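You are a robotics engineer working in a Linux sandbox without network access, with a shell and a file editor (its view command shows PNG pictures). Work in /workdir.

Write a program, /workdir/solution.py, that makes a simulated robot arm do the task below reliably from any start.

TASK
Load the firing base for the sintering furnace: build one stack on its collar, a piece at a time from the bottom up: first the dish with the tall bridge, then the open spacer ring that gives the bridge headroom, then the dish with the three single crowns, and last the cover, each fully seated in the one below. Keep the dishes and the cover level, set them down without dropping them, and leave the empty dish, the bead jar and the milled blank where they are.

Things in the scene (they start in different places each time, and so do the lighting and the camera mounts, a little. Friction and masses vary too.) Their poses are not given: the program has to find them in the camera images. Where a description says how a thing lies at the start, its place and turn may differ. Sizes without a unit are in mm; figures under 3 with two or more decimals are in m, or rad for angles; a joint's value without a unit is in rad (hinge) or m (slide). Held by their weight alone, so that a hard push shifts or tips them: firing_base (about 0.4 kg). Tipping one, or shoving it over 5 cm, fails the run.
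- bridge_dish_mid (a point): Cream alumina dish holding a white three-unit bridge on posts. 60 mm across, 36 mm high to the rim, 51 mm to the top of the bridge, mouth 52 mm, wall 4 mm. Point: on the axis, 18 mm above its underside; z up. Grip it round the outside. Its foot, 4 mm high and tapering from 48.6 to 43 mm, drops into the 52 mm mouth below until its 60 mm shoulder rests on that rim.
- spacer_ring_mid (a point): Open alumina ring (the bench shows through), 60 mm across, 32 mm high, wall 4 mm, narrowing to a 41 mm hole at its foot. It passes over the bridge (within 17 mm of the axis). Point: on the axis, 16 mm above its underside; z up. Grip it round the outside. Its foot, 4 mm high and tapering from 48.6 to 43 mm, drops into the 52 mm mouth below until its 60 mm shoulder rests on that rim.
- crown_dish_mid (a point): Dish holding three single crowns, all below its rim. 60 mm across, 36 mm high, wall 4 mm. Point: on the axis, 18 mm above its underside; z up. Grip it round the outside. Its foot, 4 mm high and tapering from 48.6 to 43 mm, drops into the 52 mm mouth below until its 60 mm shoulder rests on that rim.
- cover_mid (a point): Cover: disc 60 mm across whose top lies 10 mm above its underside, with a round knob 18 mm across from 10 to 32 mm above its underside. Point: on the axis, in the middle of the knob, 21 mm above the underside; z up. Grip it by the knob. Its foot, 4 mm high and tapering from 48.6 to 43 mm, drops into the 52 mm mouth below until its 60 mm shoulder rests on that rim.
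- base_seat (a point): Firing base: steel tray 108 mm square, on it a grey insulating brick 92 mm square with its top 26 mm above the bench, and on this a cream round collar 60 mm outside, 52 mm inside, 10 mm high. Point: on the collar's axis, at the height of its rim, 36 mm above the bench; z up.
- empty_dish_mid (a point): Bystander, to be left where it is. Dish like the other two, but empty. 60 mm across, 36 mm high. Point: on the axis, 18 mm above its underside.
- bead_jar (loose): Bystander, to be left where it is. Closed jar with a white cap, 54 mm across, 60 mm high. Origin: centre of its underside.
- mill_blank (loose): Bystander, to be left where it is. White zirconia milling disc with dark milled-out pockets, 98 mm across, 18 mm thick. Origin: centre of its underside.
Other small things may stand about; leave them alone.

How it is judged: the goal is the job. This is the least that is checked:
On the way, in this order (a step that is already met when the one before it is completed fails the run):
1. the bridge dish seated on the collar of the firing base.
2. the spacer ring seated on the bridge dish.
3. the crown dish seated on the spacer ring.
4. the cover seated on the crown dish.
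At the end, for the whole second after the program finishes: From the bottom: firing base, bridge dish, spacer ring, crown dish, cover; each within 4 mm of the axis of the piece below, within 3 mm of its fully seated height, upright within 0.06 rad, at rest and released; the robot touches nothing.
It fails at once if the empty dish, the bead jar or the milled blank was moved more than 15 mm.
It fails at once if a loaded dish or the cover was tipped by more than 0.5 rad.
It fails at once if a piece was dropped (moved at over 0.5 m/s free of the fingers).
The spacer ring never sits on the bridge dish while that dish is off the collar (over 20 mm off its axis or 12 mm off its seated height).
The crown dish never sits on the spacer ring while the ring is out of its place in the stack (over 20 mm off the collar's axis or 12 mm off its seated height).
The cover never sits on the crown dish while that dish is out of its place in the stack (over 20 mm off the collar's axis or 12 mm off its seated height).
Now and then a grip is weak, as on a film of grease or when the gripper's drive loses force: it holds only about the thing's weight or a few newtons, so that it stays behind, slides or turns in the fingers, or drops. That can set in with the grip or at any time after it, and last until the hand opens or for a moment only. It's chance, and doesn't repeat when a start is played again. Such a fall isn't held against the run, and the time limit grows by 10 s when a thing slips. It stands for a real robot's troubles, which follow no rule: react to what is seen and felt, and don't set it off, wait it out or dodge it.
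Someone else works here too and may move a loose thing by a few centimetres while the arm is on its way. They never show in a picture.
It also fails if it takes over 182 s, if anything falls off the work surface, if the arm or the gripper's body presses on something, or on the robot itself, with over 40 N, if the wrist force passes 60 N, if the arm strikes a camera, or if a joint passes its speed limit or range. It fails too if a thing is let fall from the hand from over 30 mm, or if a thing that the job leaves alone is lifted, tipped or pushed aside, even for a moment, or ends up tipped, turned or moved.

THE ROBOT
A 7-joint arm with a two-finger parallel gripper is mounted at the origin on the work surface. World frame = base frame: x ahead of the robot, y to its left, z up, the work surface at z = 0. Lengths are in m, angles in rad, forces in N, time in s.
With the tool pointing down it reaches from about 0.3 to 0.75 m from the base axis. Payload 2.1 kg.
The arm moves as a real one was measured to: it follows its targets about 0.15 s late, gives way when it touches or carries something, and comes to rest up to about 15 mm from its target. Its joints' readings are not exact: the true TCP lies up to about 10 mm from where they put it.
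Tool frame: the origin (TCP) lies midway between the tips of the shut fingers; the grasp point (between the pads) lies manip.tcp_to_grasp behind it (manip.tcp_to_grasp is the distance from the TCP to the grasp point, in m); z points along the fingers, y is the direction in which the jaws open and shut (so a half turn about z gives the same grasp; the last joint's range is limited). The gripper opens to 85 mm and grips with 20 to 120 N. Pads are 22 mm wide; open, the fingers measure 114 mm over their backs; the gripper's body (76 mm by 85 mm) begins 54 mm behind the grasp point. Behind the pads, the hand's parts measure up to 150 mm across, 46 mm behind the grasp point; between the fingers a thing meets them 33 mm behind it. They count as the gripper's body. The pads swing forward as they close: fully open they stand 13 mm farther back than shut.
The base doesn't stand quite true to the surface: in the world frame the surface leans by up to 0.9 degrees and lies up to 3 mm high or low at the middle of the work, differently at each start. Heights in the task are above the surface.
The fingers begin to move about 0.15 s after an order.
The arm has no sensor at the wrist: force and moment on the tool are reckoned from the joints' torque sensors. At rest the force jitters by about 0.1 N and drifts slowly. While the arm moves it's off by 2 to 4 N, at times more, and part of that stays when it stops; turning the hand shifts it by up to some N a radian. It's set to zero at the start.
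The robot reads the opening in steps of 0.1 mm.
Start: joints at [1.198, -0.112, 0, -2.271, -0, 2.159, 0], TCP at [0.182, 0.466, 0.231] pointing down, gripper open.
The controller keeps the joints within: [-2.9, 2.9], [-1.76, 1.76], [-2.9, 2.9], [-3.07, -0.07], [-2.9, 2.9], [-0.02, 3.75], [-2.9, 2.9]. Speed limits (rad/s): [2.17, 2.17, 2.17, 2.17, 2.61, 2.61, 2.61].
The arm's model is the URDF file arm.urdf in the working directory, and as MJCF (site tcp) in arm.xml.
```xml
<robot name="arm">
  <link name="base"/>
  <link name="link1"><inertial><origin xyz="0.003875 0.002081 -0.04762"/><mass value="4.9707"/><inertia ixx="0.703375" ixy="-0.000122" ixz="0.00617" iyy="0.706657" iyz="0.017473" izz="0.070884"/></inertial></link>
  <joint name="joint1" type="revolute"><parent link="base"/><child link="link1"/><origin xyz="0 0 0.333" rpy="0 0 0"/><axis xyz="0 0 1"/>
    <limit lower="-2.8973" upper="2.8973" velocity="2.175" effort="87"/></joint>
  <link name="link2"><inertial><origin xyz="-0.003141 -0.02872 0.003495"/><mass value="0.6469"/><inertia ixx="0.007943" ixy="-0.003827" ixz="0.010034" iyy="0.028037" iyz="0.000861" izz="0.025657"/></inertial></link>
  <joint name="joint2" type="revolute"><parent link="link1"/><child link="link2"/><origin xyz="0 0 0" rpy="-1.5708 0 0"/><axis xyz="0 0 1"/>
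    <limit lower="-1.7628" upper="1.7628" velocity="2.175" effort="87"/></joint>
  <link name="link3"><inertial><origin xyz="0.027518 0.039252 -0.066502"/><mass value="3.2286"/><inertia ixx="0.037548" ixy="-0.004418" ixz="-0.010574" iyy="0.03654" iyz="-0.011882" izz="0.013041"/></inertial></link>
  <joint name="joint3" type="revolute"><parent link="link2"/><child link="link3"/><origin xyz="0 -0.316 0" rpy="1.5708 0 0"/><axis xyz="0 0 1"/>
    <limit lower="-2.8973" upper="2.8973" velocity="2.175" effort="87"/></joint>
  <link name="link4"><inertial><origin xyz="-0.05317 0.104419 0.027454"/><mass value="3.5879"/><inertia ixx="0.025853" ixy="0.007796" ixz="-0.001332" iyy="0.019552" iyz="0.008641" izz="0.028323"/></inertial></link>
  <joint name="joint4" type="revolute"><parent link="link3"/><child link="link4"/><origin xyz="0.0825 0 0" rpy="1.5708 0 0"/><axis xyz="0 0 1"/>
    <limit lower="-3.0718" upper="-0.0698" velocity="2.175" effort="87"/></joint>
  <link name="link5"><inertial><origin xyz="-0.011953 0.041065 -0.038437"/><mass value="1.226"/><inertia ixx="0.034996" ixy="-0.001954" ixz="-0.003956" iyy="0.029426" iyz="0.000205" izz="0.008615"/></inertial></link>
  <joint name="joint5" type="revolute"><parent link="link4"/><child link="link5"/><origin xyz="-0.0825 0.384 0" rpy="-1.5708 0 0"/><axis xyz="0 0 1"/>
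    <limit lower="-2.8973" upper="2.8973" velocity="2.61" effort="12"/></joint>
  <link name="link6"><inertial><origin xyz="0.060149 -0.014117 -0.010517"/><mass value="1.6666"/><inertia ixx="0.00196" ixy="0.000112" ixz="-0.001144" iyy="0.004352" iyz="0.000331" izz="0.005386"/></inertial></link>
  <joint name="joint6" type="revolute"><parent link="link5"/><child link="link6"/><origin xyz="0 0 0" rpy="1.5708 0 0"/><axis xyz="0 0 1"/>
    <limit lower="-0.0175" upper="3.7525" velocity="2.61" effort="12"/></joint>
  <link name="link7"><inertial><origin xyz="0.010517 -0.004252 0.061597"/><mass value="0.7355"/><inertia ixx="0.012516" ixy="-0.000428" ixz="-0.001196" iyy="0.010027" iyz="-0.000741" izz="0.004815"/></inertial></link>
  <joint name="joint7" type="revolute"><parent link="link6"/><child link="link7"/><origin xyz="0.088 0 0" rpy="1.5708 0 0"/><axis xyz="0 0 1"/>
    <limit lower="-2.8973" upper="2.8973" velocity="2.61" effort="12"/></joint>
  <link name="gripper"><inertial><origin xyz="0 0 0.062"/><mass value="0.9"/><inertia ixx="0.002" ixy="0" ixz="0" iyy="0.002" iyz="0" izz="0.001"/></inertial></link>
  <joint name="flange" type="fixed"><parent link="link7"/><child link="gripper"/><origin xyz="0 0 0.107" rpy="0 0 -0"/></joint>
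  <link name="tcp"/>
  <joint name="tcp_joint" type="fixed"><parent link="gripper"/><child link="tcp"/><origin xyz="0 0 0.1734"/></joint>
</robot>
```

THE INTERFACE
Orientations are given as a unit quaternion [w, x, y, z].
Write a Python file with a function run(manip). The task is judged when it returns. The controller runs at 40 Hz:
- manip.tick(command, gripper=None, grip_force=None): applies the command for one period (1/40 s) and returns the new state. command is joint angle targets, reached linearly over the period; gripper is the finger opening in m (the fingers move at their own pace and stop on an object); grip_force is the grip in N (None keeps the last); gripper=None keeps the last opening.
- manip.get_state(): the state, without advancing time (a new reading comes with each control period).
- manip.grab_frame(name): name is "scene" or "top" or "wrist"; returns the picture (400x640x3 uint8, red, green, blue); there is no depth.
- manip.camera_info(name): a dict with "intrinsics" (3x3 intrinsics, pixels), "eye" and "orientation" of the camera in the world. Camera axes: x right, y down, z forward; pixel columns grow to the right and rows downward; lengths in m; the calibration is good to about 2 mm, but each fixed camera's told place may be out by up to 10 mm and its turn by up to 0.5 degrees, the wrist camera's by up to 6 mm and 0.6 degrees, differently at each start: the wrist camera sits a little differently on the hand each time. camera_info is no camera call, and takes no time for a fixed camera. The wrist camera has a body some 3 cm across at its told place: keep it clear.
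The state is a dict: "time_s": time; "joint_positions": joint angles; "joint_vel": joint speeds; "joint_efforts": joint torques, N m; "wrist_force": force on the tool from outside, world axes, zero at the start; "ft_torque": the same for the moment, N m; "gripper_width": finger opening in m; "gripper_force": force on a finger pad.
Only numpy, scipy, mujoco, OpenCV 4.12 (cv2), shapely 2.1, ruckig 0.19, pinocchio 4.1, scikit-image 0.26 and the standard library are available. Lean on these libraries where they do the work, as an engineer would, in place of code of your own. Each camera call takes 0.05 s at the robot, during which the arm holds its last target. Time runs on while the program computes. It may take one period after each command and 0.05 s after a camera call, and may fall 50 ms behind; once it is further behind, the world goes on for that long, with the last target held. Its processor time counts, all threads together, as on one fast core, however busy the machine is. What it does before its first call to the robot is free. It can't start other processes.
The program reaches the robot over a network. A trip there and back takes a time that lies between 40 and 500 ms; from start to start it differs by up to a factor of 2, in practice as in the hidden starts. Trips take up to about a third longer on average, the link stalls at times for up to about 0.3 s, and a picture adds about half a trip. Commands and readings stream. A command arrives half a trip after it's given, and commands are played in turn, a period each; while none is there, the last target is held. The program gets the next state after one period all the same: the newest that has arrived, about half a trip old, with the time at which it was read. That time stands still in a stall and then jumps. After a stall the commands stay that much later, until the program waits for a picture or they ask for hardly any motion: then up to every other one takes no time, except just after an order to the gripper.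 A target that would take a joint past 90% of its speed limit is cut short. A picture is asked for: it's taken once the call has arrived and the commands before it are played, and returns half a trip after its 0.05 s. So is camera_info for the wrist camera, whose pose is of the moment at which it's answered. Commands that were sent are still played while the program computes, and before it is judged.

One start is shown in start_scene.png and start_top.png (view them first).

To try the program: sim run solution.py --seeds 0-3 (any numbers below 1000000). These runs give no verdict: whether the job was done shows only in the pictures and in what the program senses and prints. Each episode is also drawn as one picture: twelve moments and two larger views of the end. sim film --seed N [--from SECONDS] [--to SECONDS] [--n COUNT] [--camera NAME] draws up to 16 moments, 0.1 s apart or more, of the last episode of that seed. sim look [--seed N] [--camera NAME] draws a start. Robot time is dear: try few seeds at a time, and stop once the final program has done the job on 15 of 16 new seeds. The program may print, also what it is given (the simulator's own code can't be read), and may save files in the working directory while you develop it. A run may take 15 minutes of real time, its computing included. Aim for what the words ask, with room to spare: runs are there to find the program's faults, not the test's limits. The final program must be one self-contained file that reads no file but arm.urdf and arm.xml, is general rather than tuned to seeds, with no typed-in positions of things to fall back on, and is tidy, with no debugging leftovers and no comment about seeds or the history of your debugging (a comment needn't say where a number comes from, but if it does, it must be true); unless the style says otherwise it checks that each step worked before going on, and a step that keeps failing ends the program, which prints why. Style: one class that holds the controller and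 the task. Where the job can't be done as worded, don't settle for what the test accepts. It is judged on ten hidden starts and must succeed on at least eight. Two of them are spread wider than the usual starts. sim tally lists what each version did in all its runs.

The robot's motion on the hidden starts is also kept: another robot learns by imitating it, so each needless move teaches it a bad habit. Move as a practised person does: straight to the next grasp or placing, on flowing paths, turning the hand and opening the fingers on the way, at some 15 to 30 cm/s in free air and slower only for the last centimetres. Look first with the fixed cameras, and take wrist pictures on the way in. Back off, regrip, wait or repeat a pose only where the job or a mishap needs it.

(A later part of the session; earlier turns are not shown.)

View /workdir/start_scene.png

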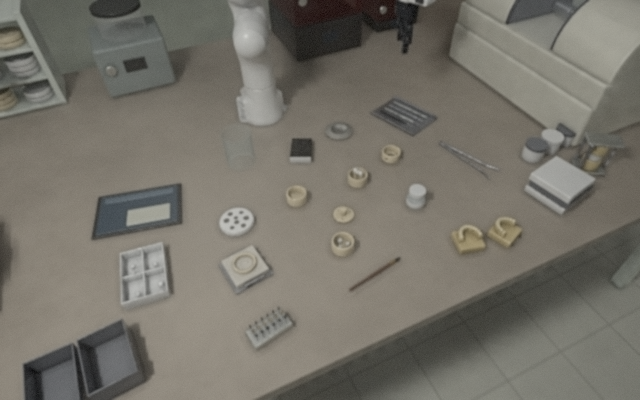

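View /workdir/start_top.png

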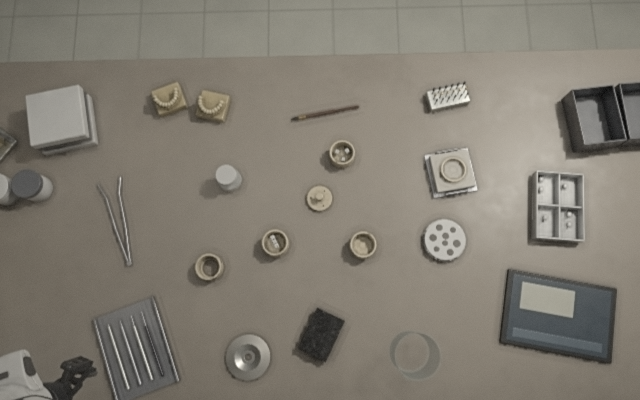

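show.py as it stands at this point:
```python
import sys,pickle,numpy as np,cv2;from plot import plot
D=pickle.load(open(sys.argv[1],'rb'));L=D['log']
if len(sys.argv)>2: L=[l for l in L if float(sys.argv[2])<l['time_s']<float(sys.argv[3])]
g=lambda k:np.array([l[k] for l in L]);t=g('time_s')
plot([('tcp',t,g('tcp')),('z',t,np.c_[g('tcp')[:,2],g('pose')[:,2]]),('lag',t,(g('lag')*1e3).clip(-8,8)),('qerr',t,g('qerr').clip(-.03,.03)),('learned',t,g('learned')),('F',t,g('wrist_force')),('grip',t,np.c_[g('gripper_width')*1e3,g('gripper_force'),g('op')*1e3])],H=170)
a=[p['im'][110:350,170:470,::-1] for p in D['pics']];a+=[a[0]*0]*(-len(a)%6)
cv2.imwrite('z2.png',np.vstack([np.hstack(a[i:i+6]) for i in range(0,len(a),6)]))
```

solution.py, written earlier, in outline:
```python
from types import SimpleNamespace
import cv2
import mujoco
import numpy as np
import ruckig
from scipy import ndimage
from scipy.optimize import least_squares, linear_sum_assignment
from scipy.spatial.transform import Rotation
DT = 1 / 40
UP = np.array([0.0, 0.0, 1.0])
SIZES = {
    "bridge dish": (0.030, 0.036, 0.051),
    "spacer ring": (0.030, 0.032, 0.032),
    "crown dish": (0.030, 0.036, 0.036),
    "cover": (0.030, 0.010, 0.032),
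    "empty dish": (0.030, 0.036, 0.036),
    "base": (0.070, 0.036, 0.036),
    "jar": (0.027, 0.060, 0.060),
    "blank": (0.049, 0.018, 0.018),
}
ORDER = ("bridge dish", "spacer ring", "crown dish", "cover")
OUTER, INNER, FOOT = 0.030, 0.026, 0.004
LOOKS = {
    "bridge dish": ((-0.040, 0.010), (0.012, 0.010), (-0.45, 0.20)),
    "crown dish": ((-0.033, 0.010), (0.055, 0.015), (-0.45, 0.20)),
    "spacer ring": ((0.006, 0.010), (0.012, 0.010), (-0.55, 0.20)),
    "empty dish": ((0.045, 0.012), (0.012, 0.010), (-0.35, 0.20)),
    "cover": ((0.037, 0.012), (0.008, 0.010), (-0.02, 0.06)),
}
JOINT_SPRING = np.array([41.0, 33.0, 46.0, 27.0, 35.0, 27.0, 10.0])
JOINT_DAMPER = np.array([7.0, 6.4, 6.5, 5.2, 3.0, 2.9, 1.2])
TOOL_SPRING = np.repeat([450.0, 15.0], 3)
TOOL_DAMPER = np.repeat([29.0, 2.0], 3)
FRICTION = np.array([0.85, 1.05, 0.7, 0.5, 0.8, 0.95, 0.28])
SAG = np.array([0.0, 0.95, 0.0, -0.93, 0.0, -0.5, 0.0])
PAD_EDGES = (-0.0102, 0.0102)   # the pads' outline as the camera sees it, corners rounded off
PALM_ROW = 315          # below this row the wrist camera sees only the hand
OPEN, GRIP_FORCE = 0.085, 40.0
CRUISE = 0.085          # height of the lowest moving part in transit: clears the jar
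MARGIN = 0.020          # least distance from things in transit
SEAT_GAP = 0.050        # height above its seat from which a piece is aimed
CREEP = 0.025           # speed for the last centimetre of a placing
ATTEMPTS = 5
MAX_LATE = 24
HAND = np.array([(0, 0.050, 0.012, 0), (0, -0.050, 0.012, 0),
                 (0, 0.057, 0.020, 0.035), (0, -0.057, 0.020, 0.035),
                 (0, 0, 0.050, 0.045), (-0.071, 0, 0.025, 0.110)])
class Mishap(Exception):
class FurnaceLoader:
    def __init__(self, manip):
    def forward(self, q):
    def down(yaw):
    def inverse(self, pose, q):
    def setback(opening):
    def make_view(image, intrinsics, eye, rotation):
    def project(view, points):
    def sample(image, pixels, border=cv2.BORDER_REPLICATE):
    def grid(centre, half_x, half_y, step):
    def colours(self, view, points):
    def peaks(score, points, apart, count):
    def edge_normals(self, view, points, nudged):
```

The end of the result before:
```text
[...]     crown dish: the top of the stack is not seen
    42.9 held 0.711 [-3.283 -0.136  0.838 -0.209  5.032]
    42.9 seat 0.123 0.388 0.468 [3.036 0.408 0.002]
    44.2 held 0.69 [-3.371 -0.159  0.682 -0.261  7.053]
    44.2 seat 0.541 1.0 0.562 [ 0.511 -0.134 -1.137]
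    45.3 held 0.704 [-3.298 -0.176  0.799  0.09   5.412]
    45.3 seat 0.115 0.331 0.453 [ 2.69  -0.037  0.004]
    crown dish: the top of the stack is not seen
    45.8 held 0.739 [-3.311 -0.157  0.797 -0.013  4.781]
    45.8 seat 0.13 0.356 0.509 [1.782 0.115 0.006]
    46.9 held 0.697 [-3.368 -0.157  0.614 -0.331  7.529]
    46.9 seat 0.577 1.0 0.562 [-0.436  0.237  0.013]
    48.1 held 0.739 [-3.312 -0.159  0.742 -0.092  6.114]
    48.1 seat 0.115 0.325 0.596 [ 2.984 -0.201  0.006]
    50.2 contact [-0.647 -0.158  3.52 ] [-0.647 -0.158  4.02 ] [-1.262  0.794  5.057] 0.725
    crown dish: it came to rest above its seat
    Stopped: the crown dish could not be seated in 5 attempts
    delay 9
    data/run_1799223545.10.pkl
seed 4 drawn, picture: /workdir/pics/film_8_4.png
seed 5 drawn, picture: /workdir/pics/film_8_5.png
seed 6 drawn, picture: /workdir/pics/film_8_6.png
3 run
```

```bash
cd /workdir; python show.py data/run_1799223595.11.pkl 0 30; cp z2.png za.png; python show.py data/run_1799223526.69.pkl; cp z2.png zb.png;  python show.py data/run_1799223545.10.pkl 3 32
```

View /workdir/z.png

View /workdir/za.png

View /workdir/zb.png

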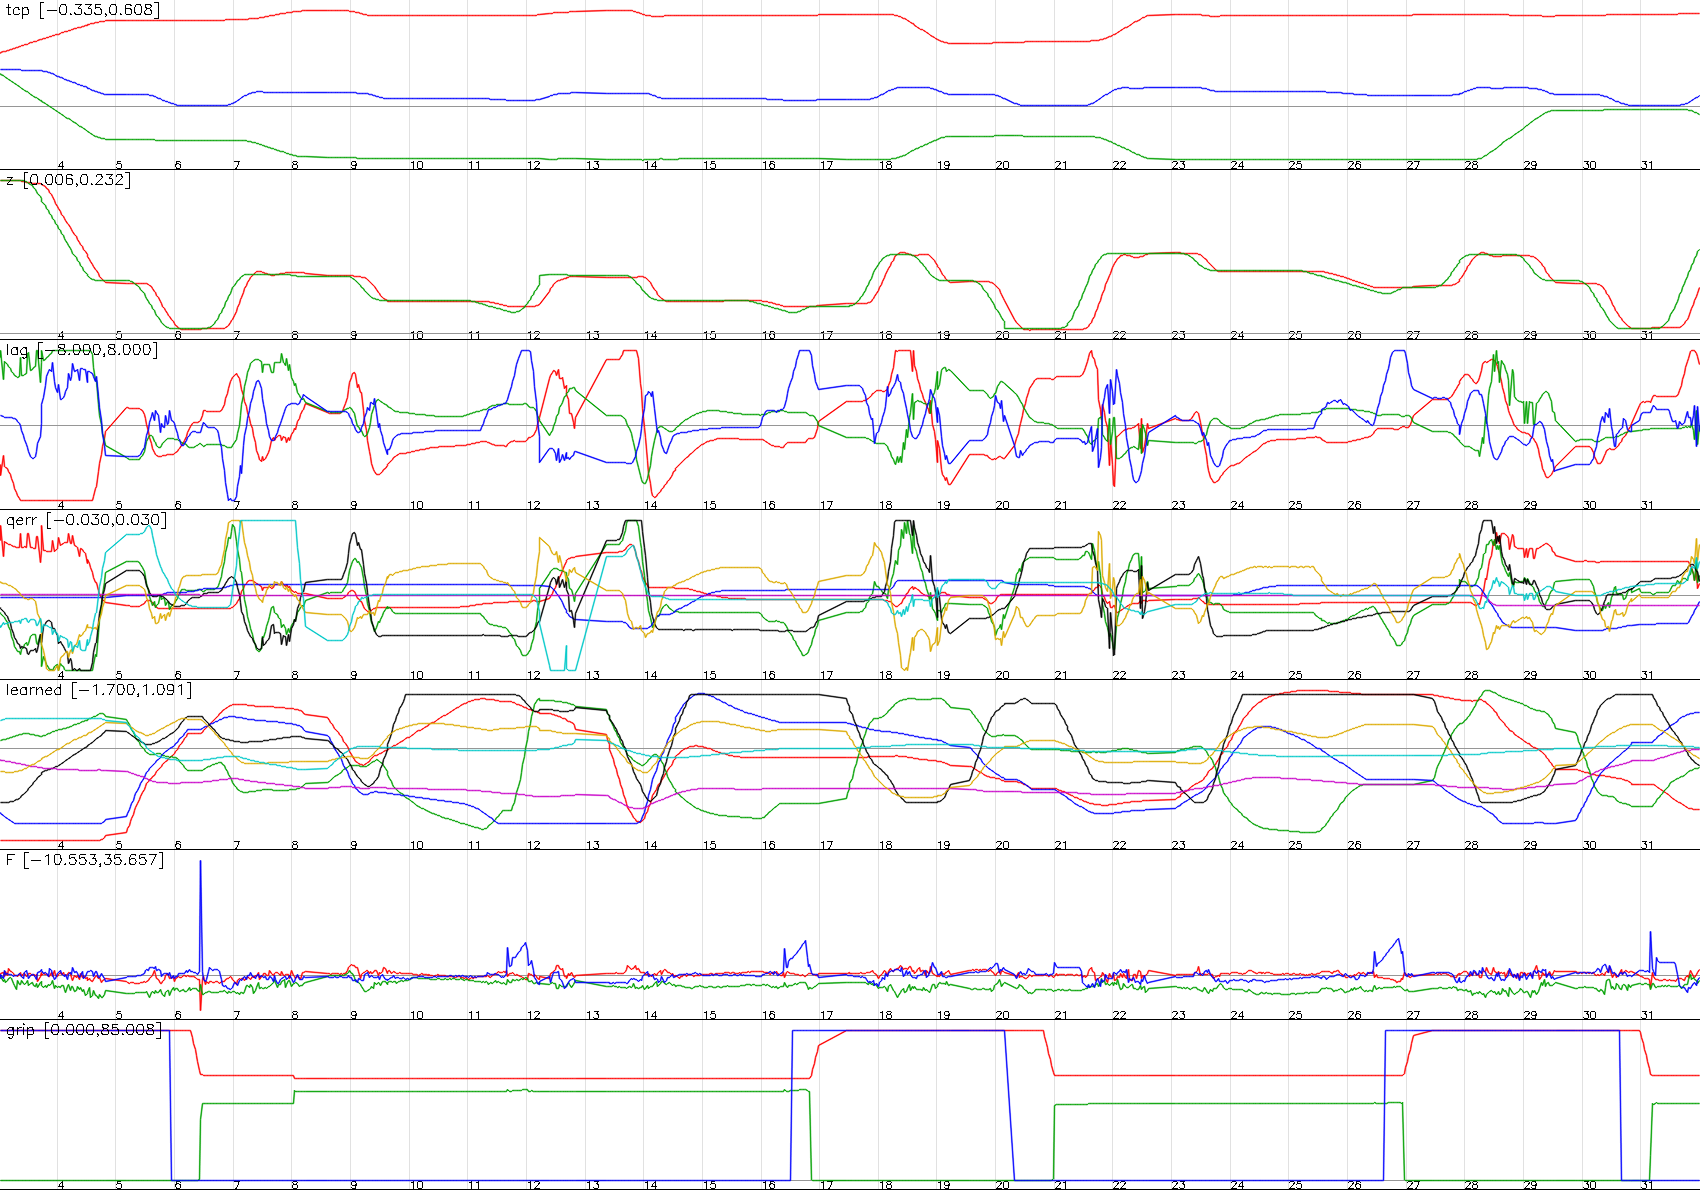

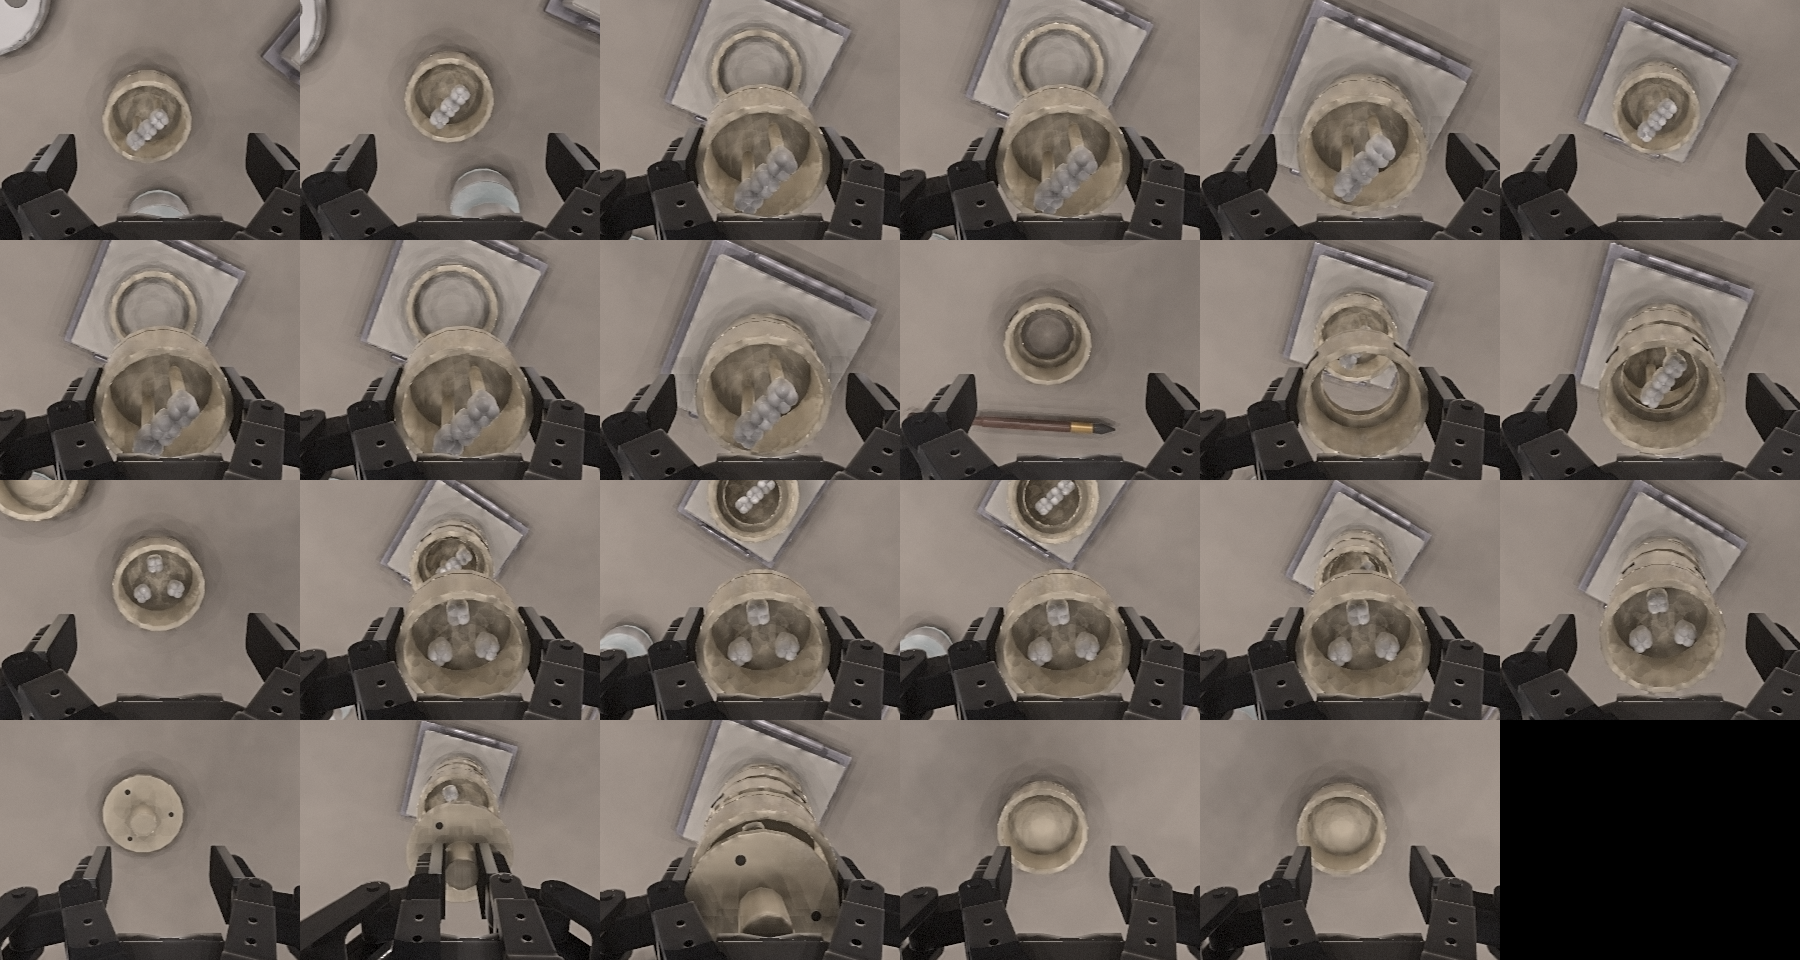

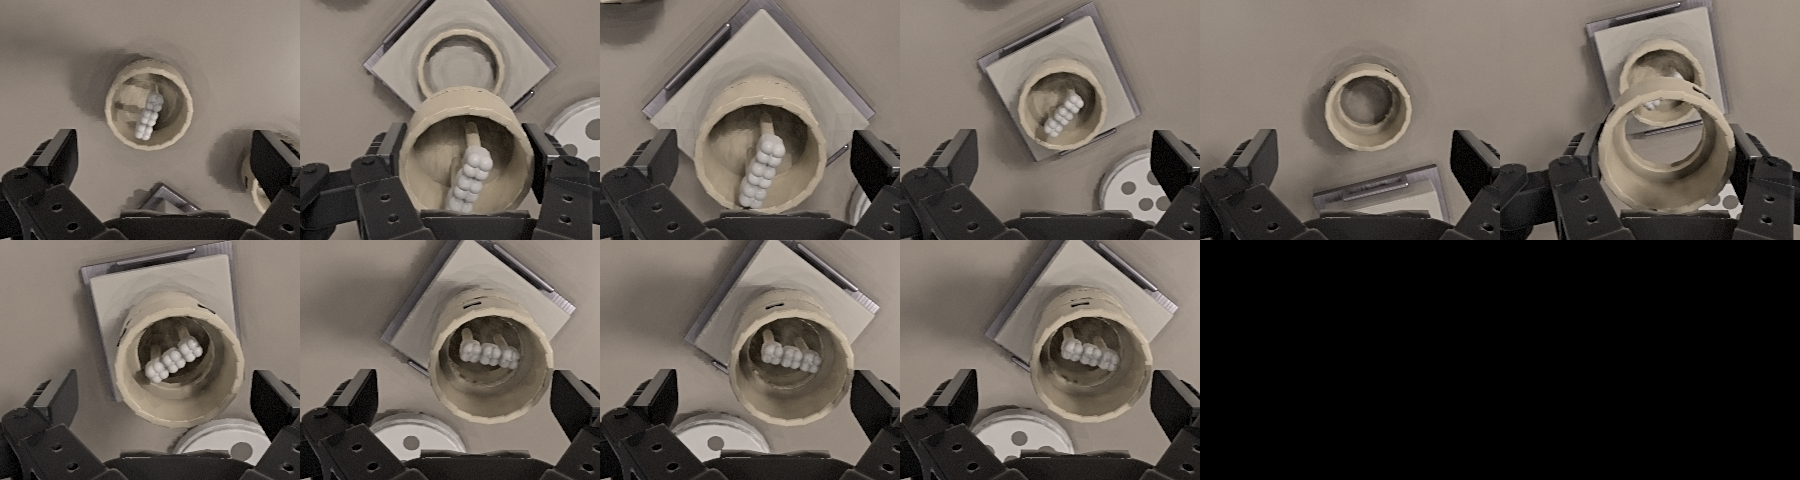

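```bash
cd /workdir; cat > off.py <<'E'
from solution import *
import pickle,glob,sys
np.set_printoptions(precision=2,suppress=True,linewidth=170)
class Mn:
    def get_state(s): return dict(joint_positions=np.array([1.198,-.112,0,-2.271,0,2.159,0]),wrist_force=np.zeros(3))
class Off(FurnaceLoader):
    def note(s,*a): print('   ',*[round(float(x),3) if isinstance(x,(float,np.floating)) else x for x in a])
L=Off(Mn())
def load(p):
    v=L.make_view(p['im'],p['K'],p['eye'],p['R']);v.tcp=p['tcp'];v.tool=p['tool'];v.free[PALM_ROW:]=0
    L.where={k:x.copy() for k,x in p['where'].items()};L.stacked=[n for n in ORDER if n not in L.where];L.held=p['held'];L.state=p['state'];return v
def tile(v,pts=(),box=(130,330,230,420),s=3):
    a=cv2.resize(v.rgb[box[0]:box[1],box[2]:box[3],::-1].astype('uint8'),None,fx=s,fy=s,interpolation=cv2.INTER_CUBIC)
    for P,c in pts:
        for u in L.project(v,P):cv2.circle(a,((u-[box[2],box[0]]+.5)*s).astype(int),1,c,-1)
    return a
def sheet(T,n=3,fn='z2.png'):
    T=T+[T[0]*0]*(-len(T)%n);cv2.imwrite(fn,np.vstack([np.hstack(T[i:i+n]) for i in range(0,len(T),n)]))
E
cat > t12.py <<'E'
from off import *
T=[]
for f,idx in(('data/run_1799223595.11.pkl',(10,13,19)),('data/run_1799223545.10.pkl',(1,5,8,9,10)),('data/run_1799223526.69.pkl',(5,))):
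    D=pickle.load(open(f,'rb'))
    for i in idx:
        v=load(D['pics'][i]);print(i,L.held);T.append(tile(v,[(L.where['base']+L.circle(OUTER,30),(0,0,255))],box=(90,260,225,415)))
sheet(T)
E
python t12.py
```

View /workdir/z2.png

```text
10 spacer ring
13 crown dish
19 cover
1 bridge dish
5 spacer ring
8 crown dish
9 crown dish
10 crown dish
5 spacer ring
```

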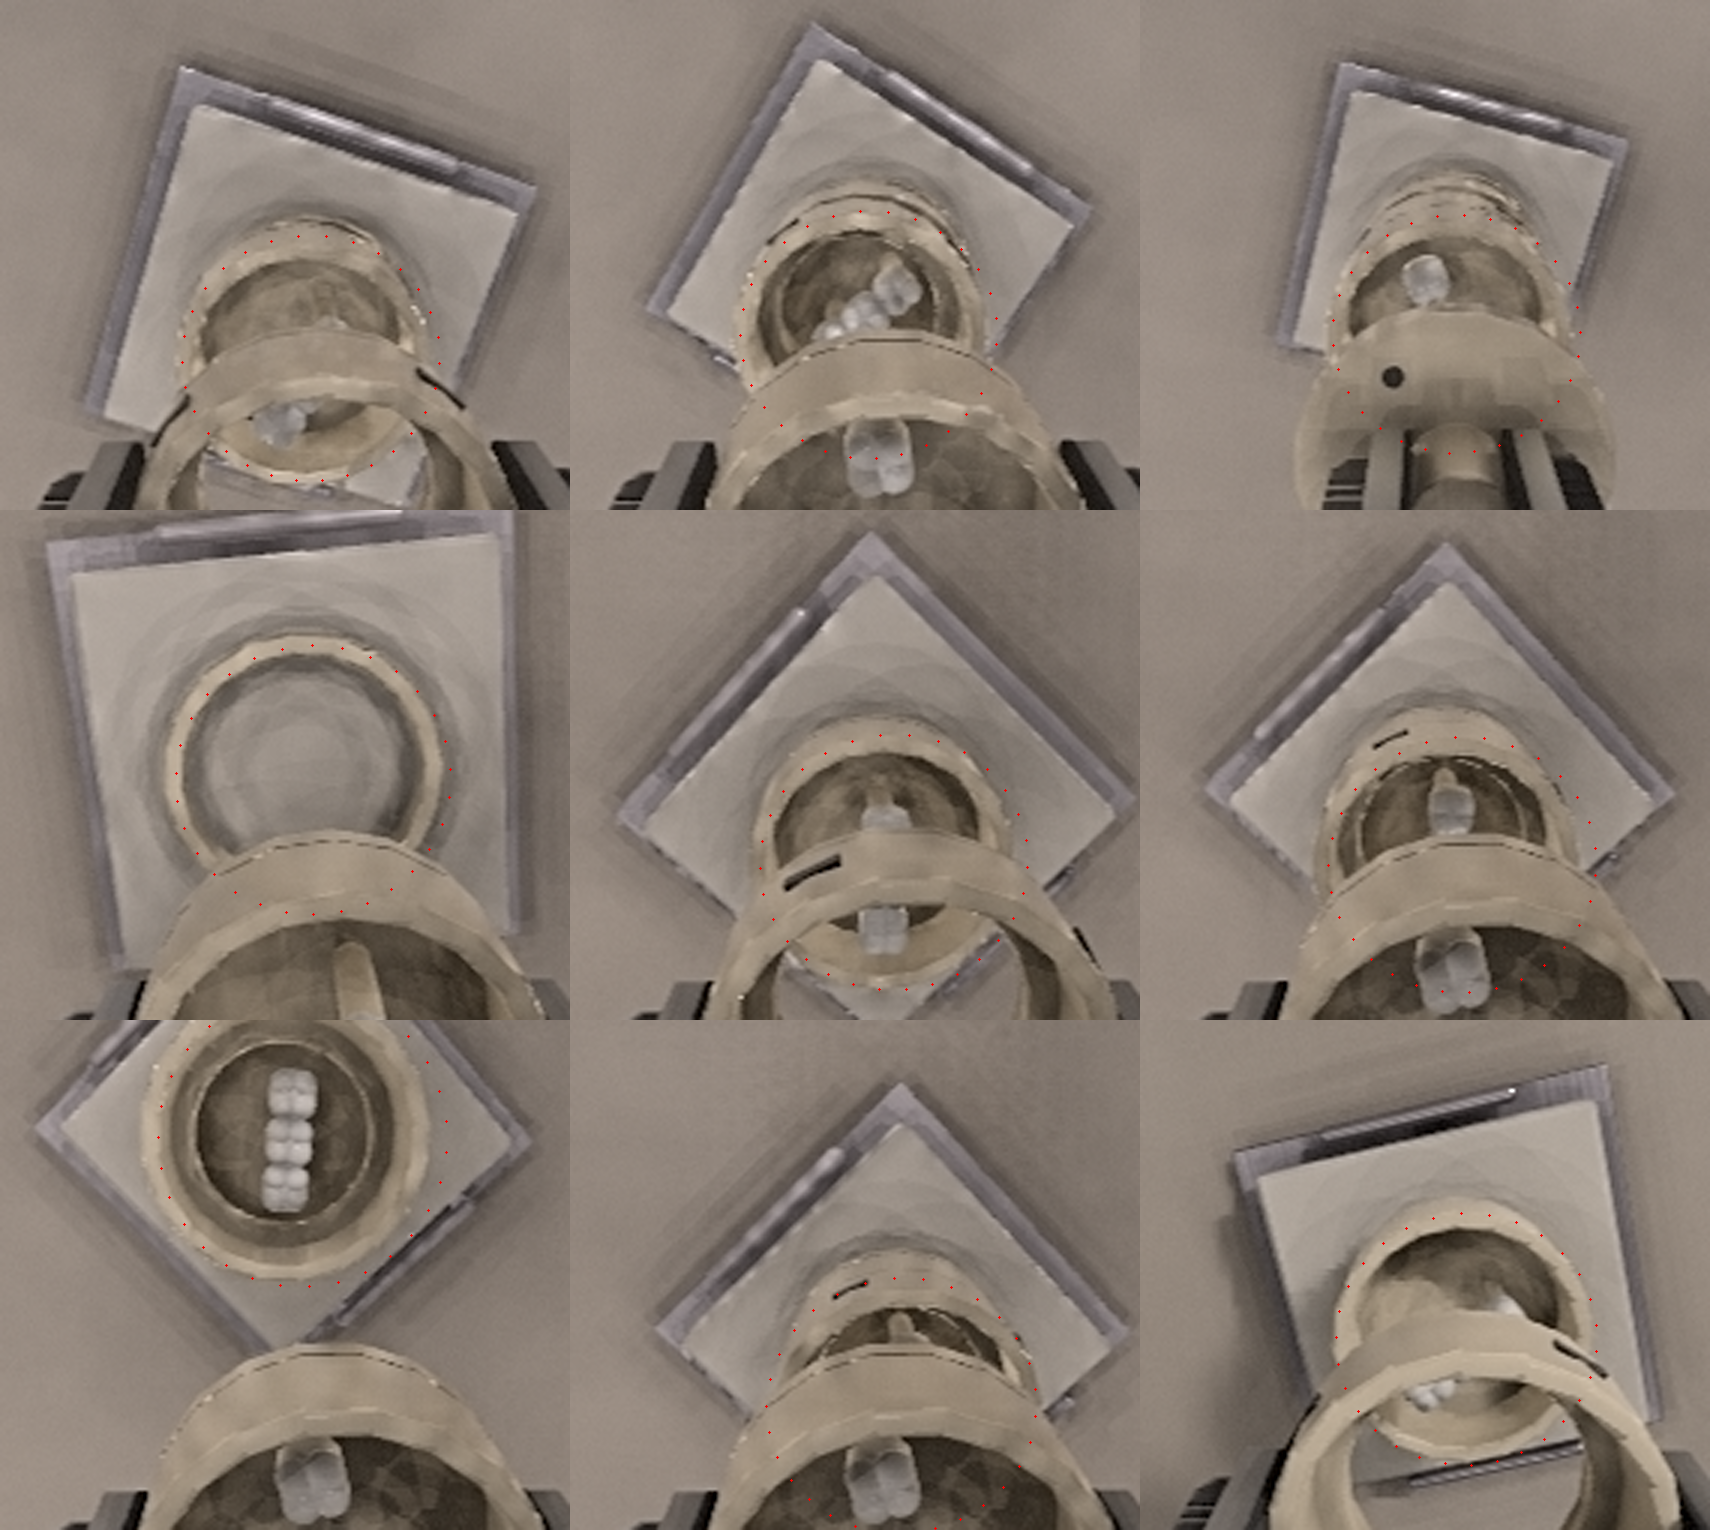

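```bash
cd /workdir; cat > t13.py <<'E'
from off import *
from scipy.signal import savgol_filter as sg
M,Dd=L.model,L.data;M.opt.disableflags|=int(mujoco.mjtDisableBit.mjDSBL_CONSTRAINT)
rows=[]
for f in ['data/run_1799223595.11.pkl','data/run_1799223526.69.pkl','data/run_1799223545.10.pkl']:
    G=pickle.load(open(f,'rb'))['log'];g=lambda k:np.array([l[k] for l in G]);t=g('time_s');q=g('joint_positions');v=g('joint_vel');ef=g('joint_efforts');W=np.c_[g('wrist_force'),g('ft_torque')]
    R=[];V=[]
    for k in range(3,len(t)-3):
        if not(.13<t[k+3]-t[k-3]<.17) or abs(W[k,2])>6:continue
        a=np.polyfit(t[k-2:k+3]-t[k],v[k-2:k+3],1)[0];J=L.forward(q[k])[2]
        Dd.qvel[:]=v[k];Dd.qacc[:]=a;mujoco.mj_inverse(M,Dd);R.append(ef[k]-Dd.qfrc_inverse+J.T@W[k]);V.append(v[k])
    R=np.array(R);V=np.array(V);row=[]
    for j in range(7):
        im=np.full((380,260,3),255,'uint8')
        for y in range(-3,4):im[int(190-y*60)]=200
        im[:,130]=200;im[:,-1]=0
        for a,b in zip(V[:,j],R[:,j]):cv2.circle(im,(int(130+np.sign(a)*np.sqrt(abs(a))*150),int(190-b*60)),1,(200,0,0),-1)
        row.append(im);s=abs(V[:,j])>.015
        if s.sum()>20:
            A=np.c_[np.sign(V[s,j]),V[s,j],np.ones(s.sum())];x=np.linalg.lstsq(A,R[s,j],rcond=None)[0];print(j+1,x,np.std(A@x-R[s,j]).round(2),end=' | ')
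    rows.append(np.hstack(row));print()
cv2.imwrite('z.png',np.vstack(rows))
E
python t13.py
```

View /workdir/z.png

```text
 ** On entry to DLASCL parameter number  4 had an illegal value
 ** On entry to DLASCL parameter number  4 had an illegal value
 ** On entry to DLASCL parameter number  4 had an illegal value
 ** On entry to DLASCL parameter number  4 had an illegal value
 ** On entry to DLASCL parameter number  5 had an illegal value
 ** On entry to DLASCL parameter number  4 had an illegal value
numpy/lib/_polynomial_impl.py:674: RuntimeWarning: invalid value encountered in divide
  lhs /= scale
Traceback (most recent call last):
  File "/workdir/t13.py", line 10, in <module>
    a=np.polyfit(t[k-2:k+3]-t[k],v[k-2:k+3],1)[0];J=L.forward(q[k])[2]
      ~~~~~~~~~~^^^^^^^^^^^^^^^^^^^^^^^^^^^^^^
numpy.linalg.LinAlgError: SVD did not converge in Linear Least Squares
```

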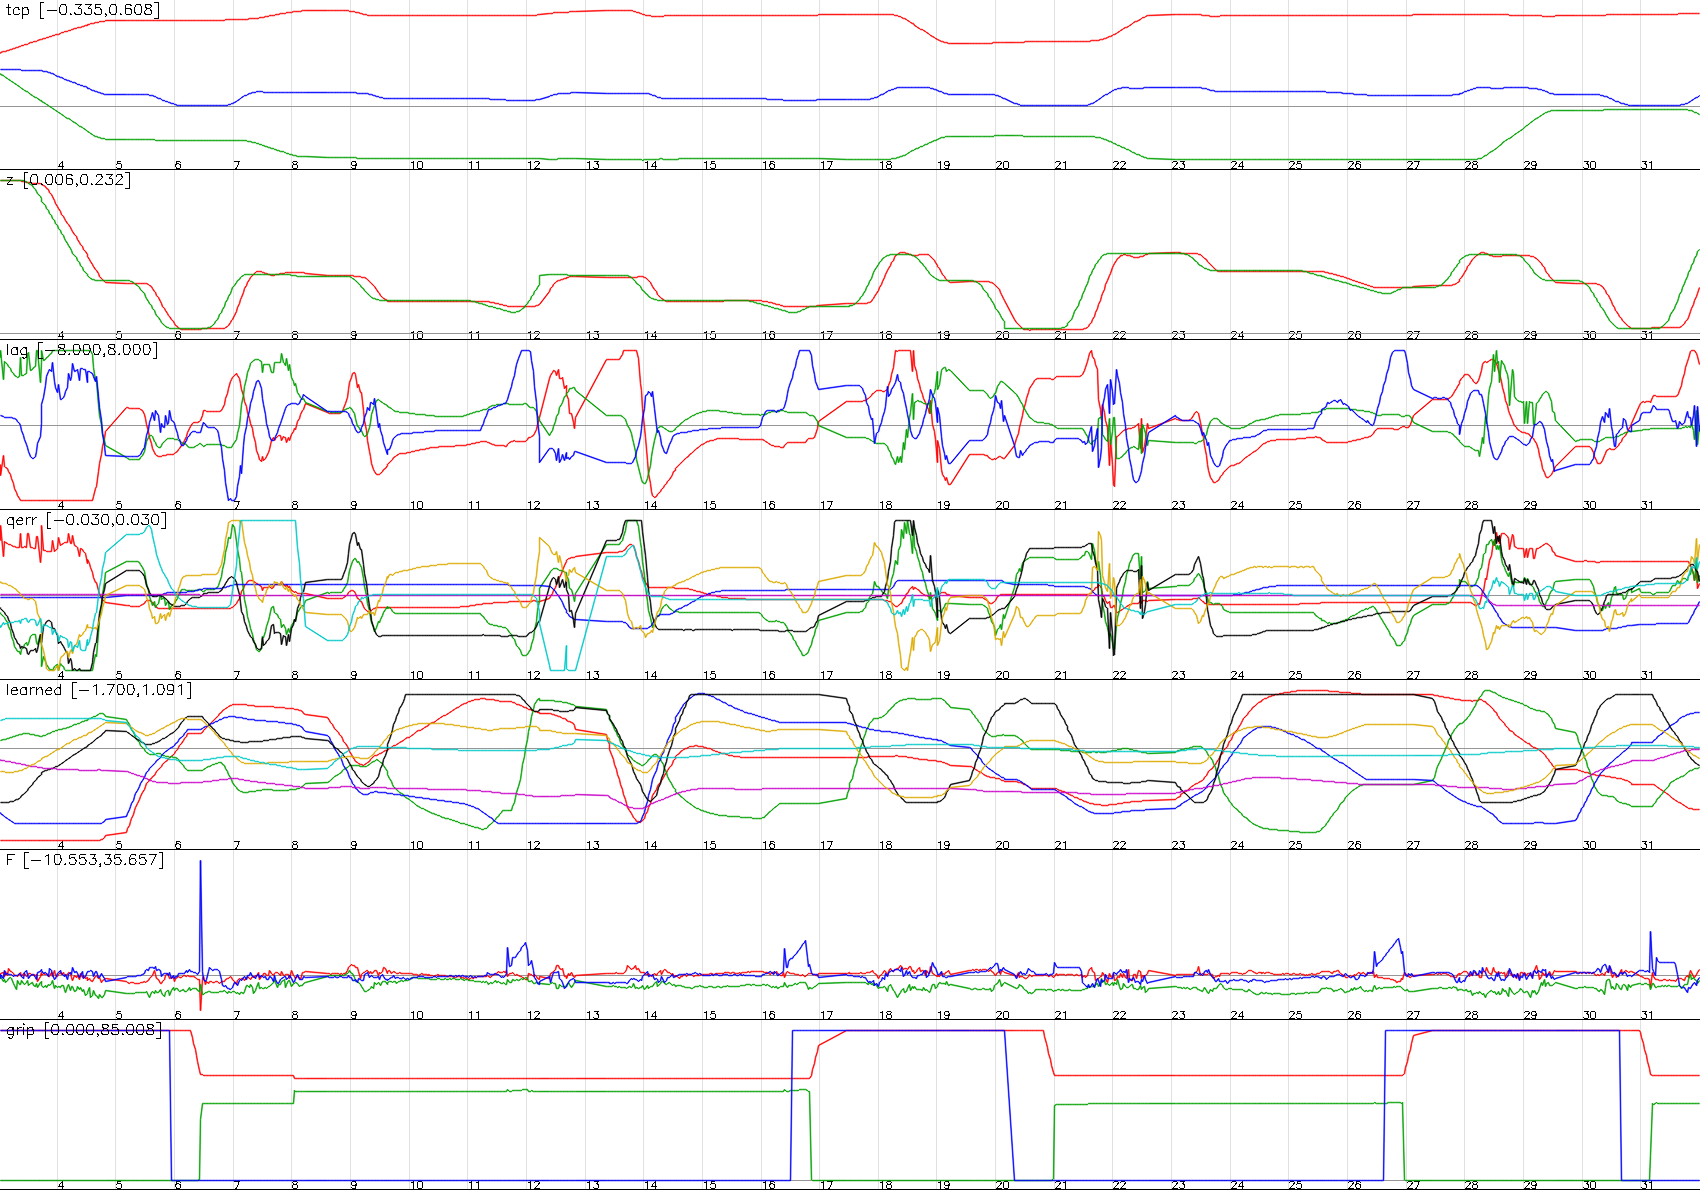

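```bash
cd /workdir; sed -i 's/or abs(W\[k,2\])>6:continue/or abs(W[k,2])>6 or np.diff(t[k-3:k+4]).min()<=0:continue/' t13.py; python t13.py
```

View /workdir/z.png

```text
1 [1.01 0.5  0.08] 0.39 | 2 [ 1.42  0.99 -1.16] 0.53 | 3 [ 0.69 -2.36  0.08] 0.48 | 4 [ 0.64 -0.    1.04] 0.4 | 6 [ 0.82 -0.02  0.52] 0.28 | 7 [0.38 0.01 0.  ] 0.04 | 
1 [ 0.81  0.76 -0.24] 0.43 | 2 [ 1.25  1.05 -1.44] 0.43 | 3 [ 0.55  4.41 -0.49] 0.37 | 4 [0.67 0.   0.97] 0.4 | 6 [0.73 0.2  0.68] 0.32 | 7 [ 0.35  0.05 -0.  ] 0.02 | 
1 [ 1.01  0.43 -0.14] 0.32 | 2 [ 1.79  0.08 -1.18] 0.56 | 3 [ 0.56  6.16 -0.31] 0.45 | 4 [0.64 0.15 1.04] 0.37 | 6 [0.92 0.   0.47] 0.29 | 7 [0.37 0.05 0.01] 0.03 |
```

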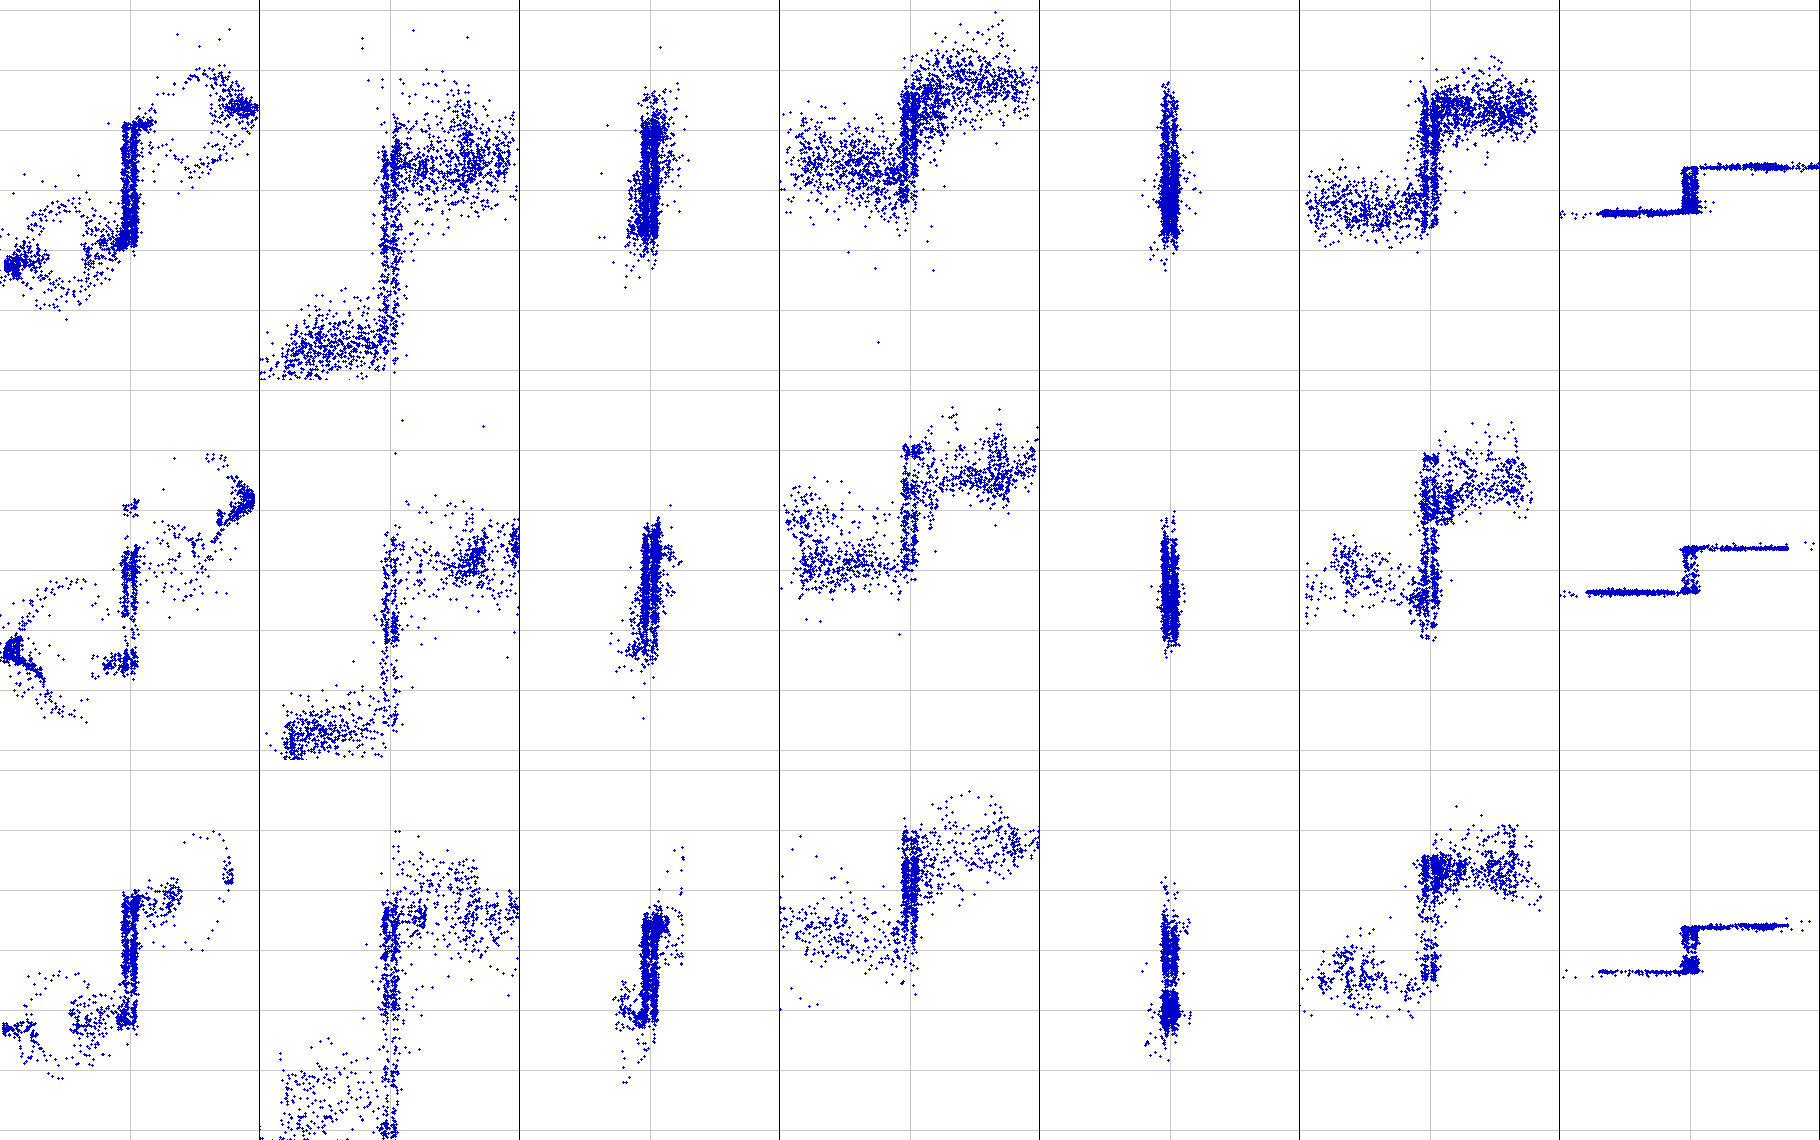

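```bash
cd /workdir; cat > t14.py <<'E'
from off import *
M,Dd=L.model,L.data;M.opt.disableflags|=int(mujoco.mjtDisableBit.mjDSBL_CONSTRAINT)
for f in sys.argv[1:]:
    G=pickle.load(open(f,'rb'))['log'];g=lambda k:np.array([l[k] for l in G]);t=g('time_s');q=g('joint_positions');v=g('joint_vel');ef=g('joint_efforts');W=np.c_[g('wrist_force'),g('ft_torque')];cmd=g('cmd');late=g('late');dl=g('delay')
    ks=[k for k in range(16,len(t)-3) if late[k]<=1 and abs(W[k,2])<6 and np.diff(t[k-14:k+4]).min()>0 and np.diff(t[k-14:k+4]).max()<.045]
    Js=[];tau=[];acc=[];Ma=[]
    for k in ks:
        J=L.forward(q[k])[2];Dd.qvel[:]=v[k];Dd.qacc[:]=0;mujoco.mj_inverse(M,Dd);tau.append(ef[k]-Dd.qfrc_inverse+J.T@W[k]);Js.append(J)
    ks=np.array(ks);Js=np.array(Js);tau=np.array(tau);JT=Js[:,:3].transpose(0,2,1)@Js[:,:3];JR=Js[:,3:].transpose(0,2,1)@Js[:,3:];best=None
    jit=np.array([(t[k]-np.mean(t[k-10:k+4]-np.arange(-10,4)*.025))/.025 for k in ks])
    for d in np.arange(3,13,.25):
        e=np.array([np.interp(ks+jit-d,np.arange(len(t)),cmd[:,j]) for j in range(7)]).T-q[ks];V=v[ks]
        A=np.concatenate([e[:,:,None]*np.eye(7),JT@e[...,None],JR@e[...,None],-V[:,:,None]*np.eye(7),-JT@V[...,None],-JR@V[...,None]],2).reshape(-1,18)
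        x=np.linalg.lstsq(A,tau.ravel(),rcond=None)[0];r=np.std(A@x-tau.ravel())
        if best is None or r<best[0]:best=r,d,x
    print(len(ks),np.median(dl),np.median(late[ks]),best)
E
python t14.py data/run_1799223595.11.pkl data/run_1799223526.69.pkl data/run_1799223545.10.pkl
```

```text
1821 6.0 0.0 (np.float64(0.5256327168340503), np.float64(6.25), array([ 44.11,  68.69,  57.83,   3.96,  63.74,  35.14,   8.24, 320.9 ,   3.05,   7.58,   9.08, -25.05,   2.08,   7.51,   4.89,   0.68,   7.41,   0.19]))
1137 9.0 0.0 (np.float64(0.5310420801587405), np.float64(9.25), array([ 41.26,  74.7 ,  48.66,  -2.84,  70.95,  41.34,  13.72, 356.79,   4.86,   6.6 ,   9.58, -10.8 ,   1.88,   1.43,   6.19,   1.57,   8.34,   0.7 ]))
979 9.0 0.0 (np.float64(0.47541305594736005), np.float64(9.5), array([ 61.27,  75.69,  40.56,   7.82,  59.86,  37.61,  15.41, 292.52,   5.52,   8.84,  10.14,  -6.  ,   3.01,  10.79,   4.62,   1.95,   5.54,   0.83]))
```

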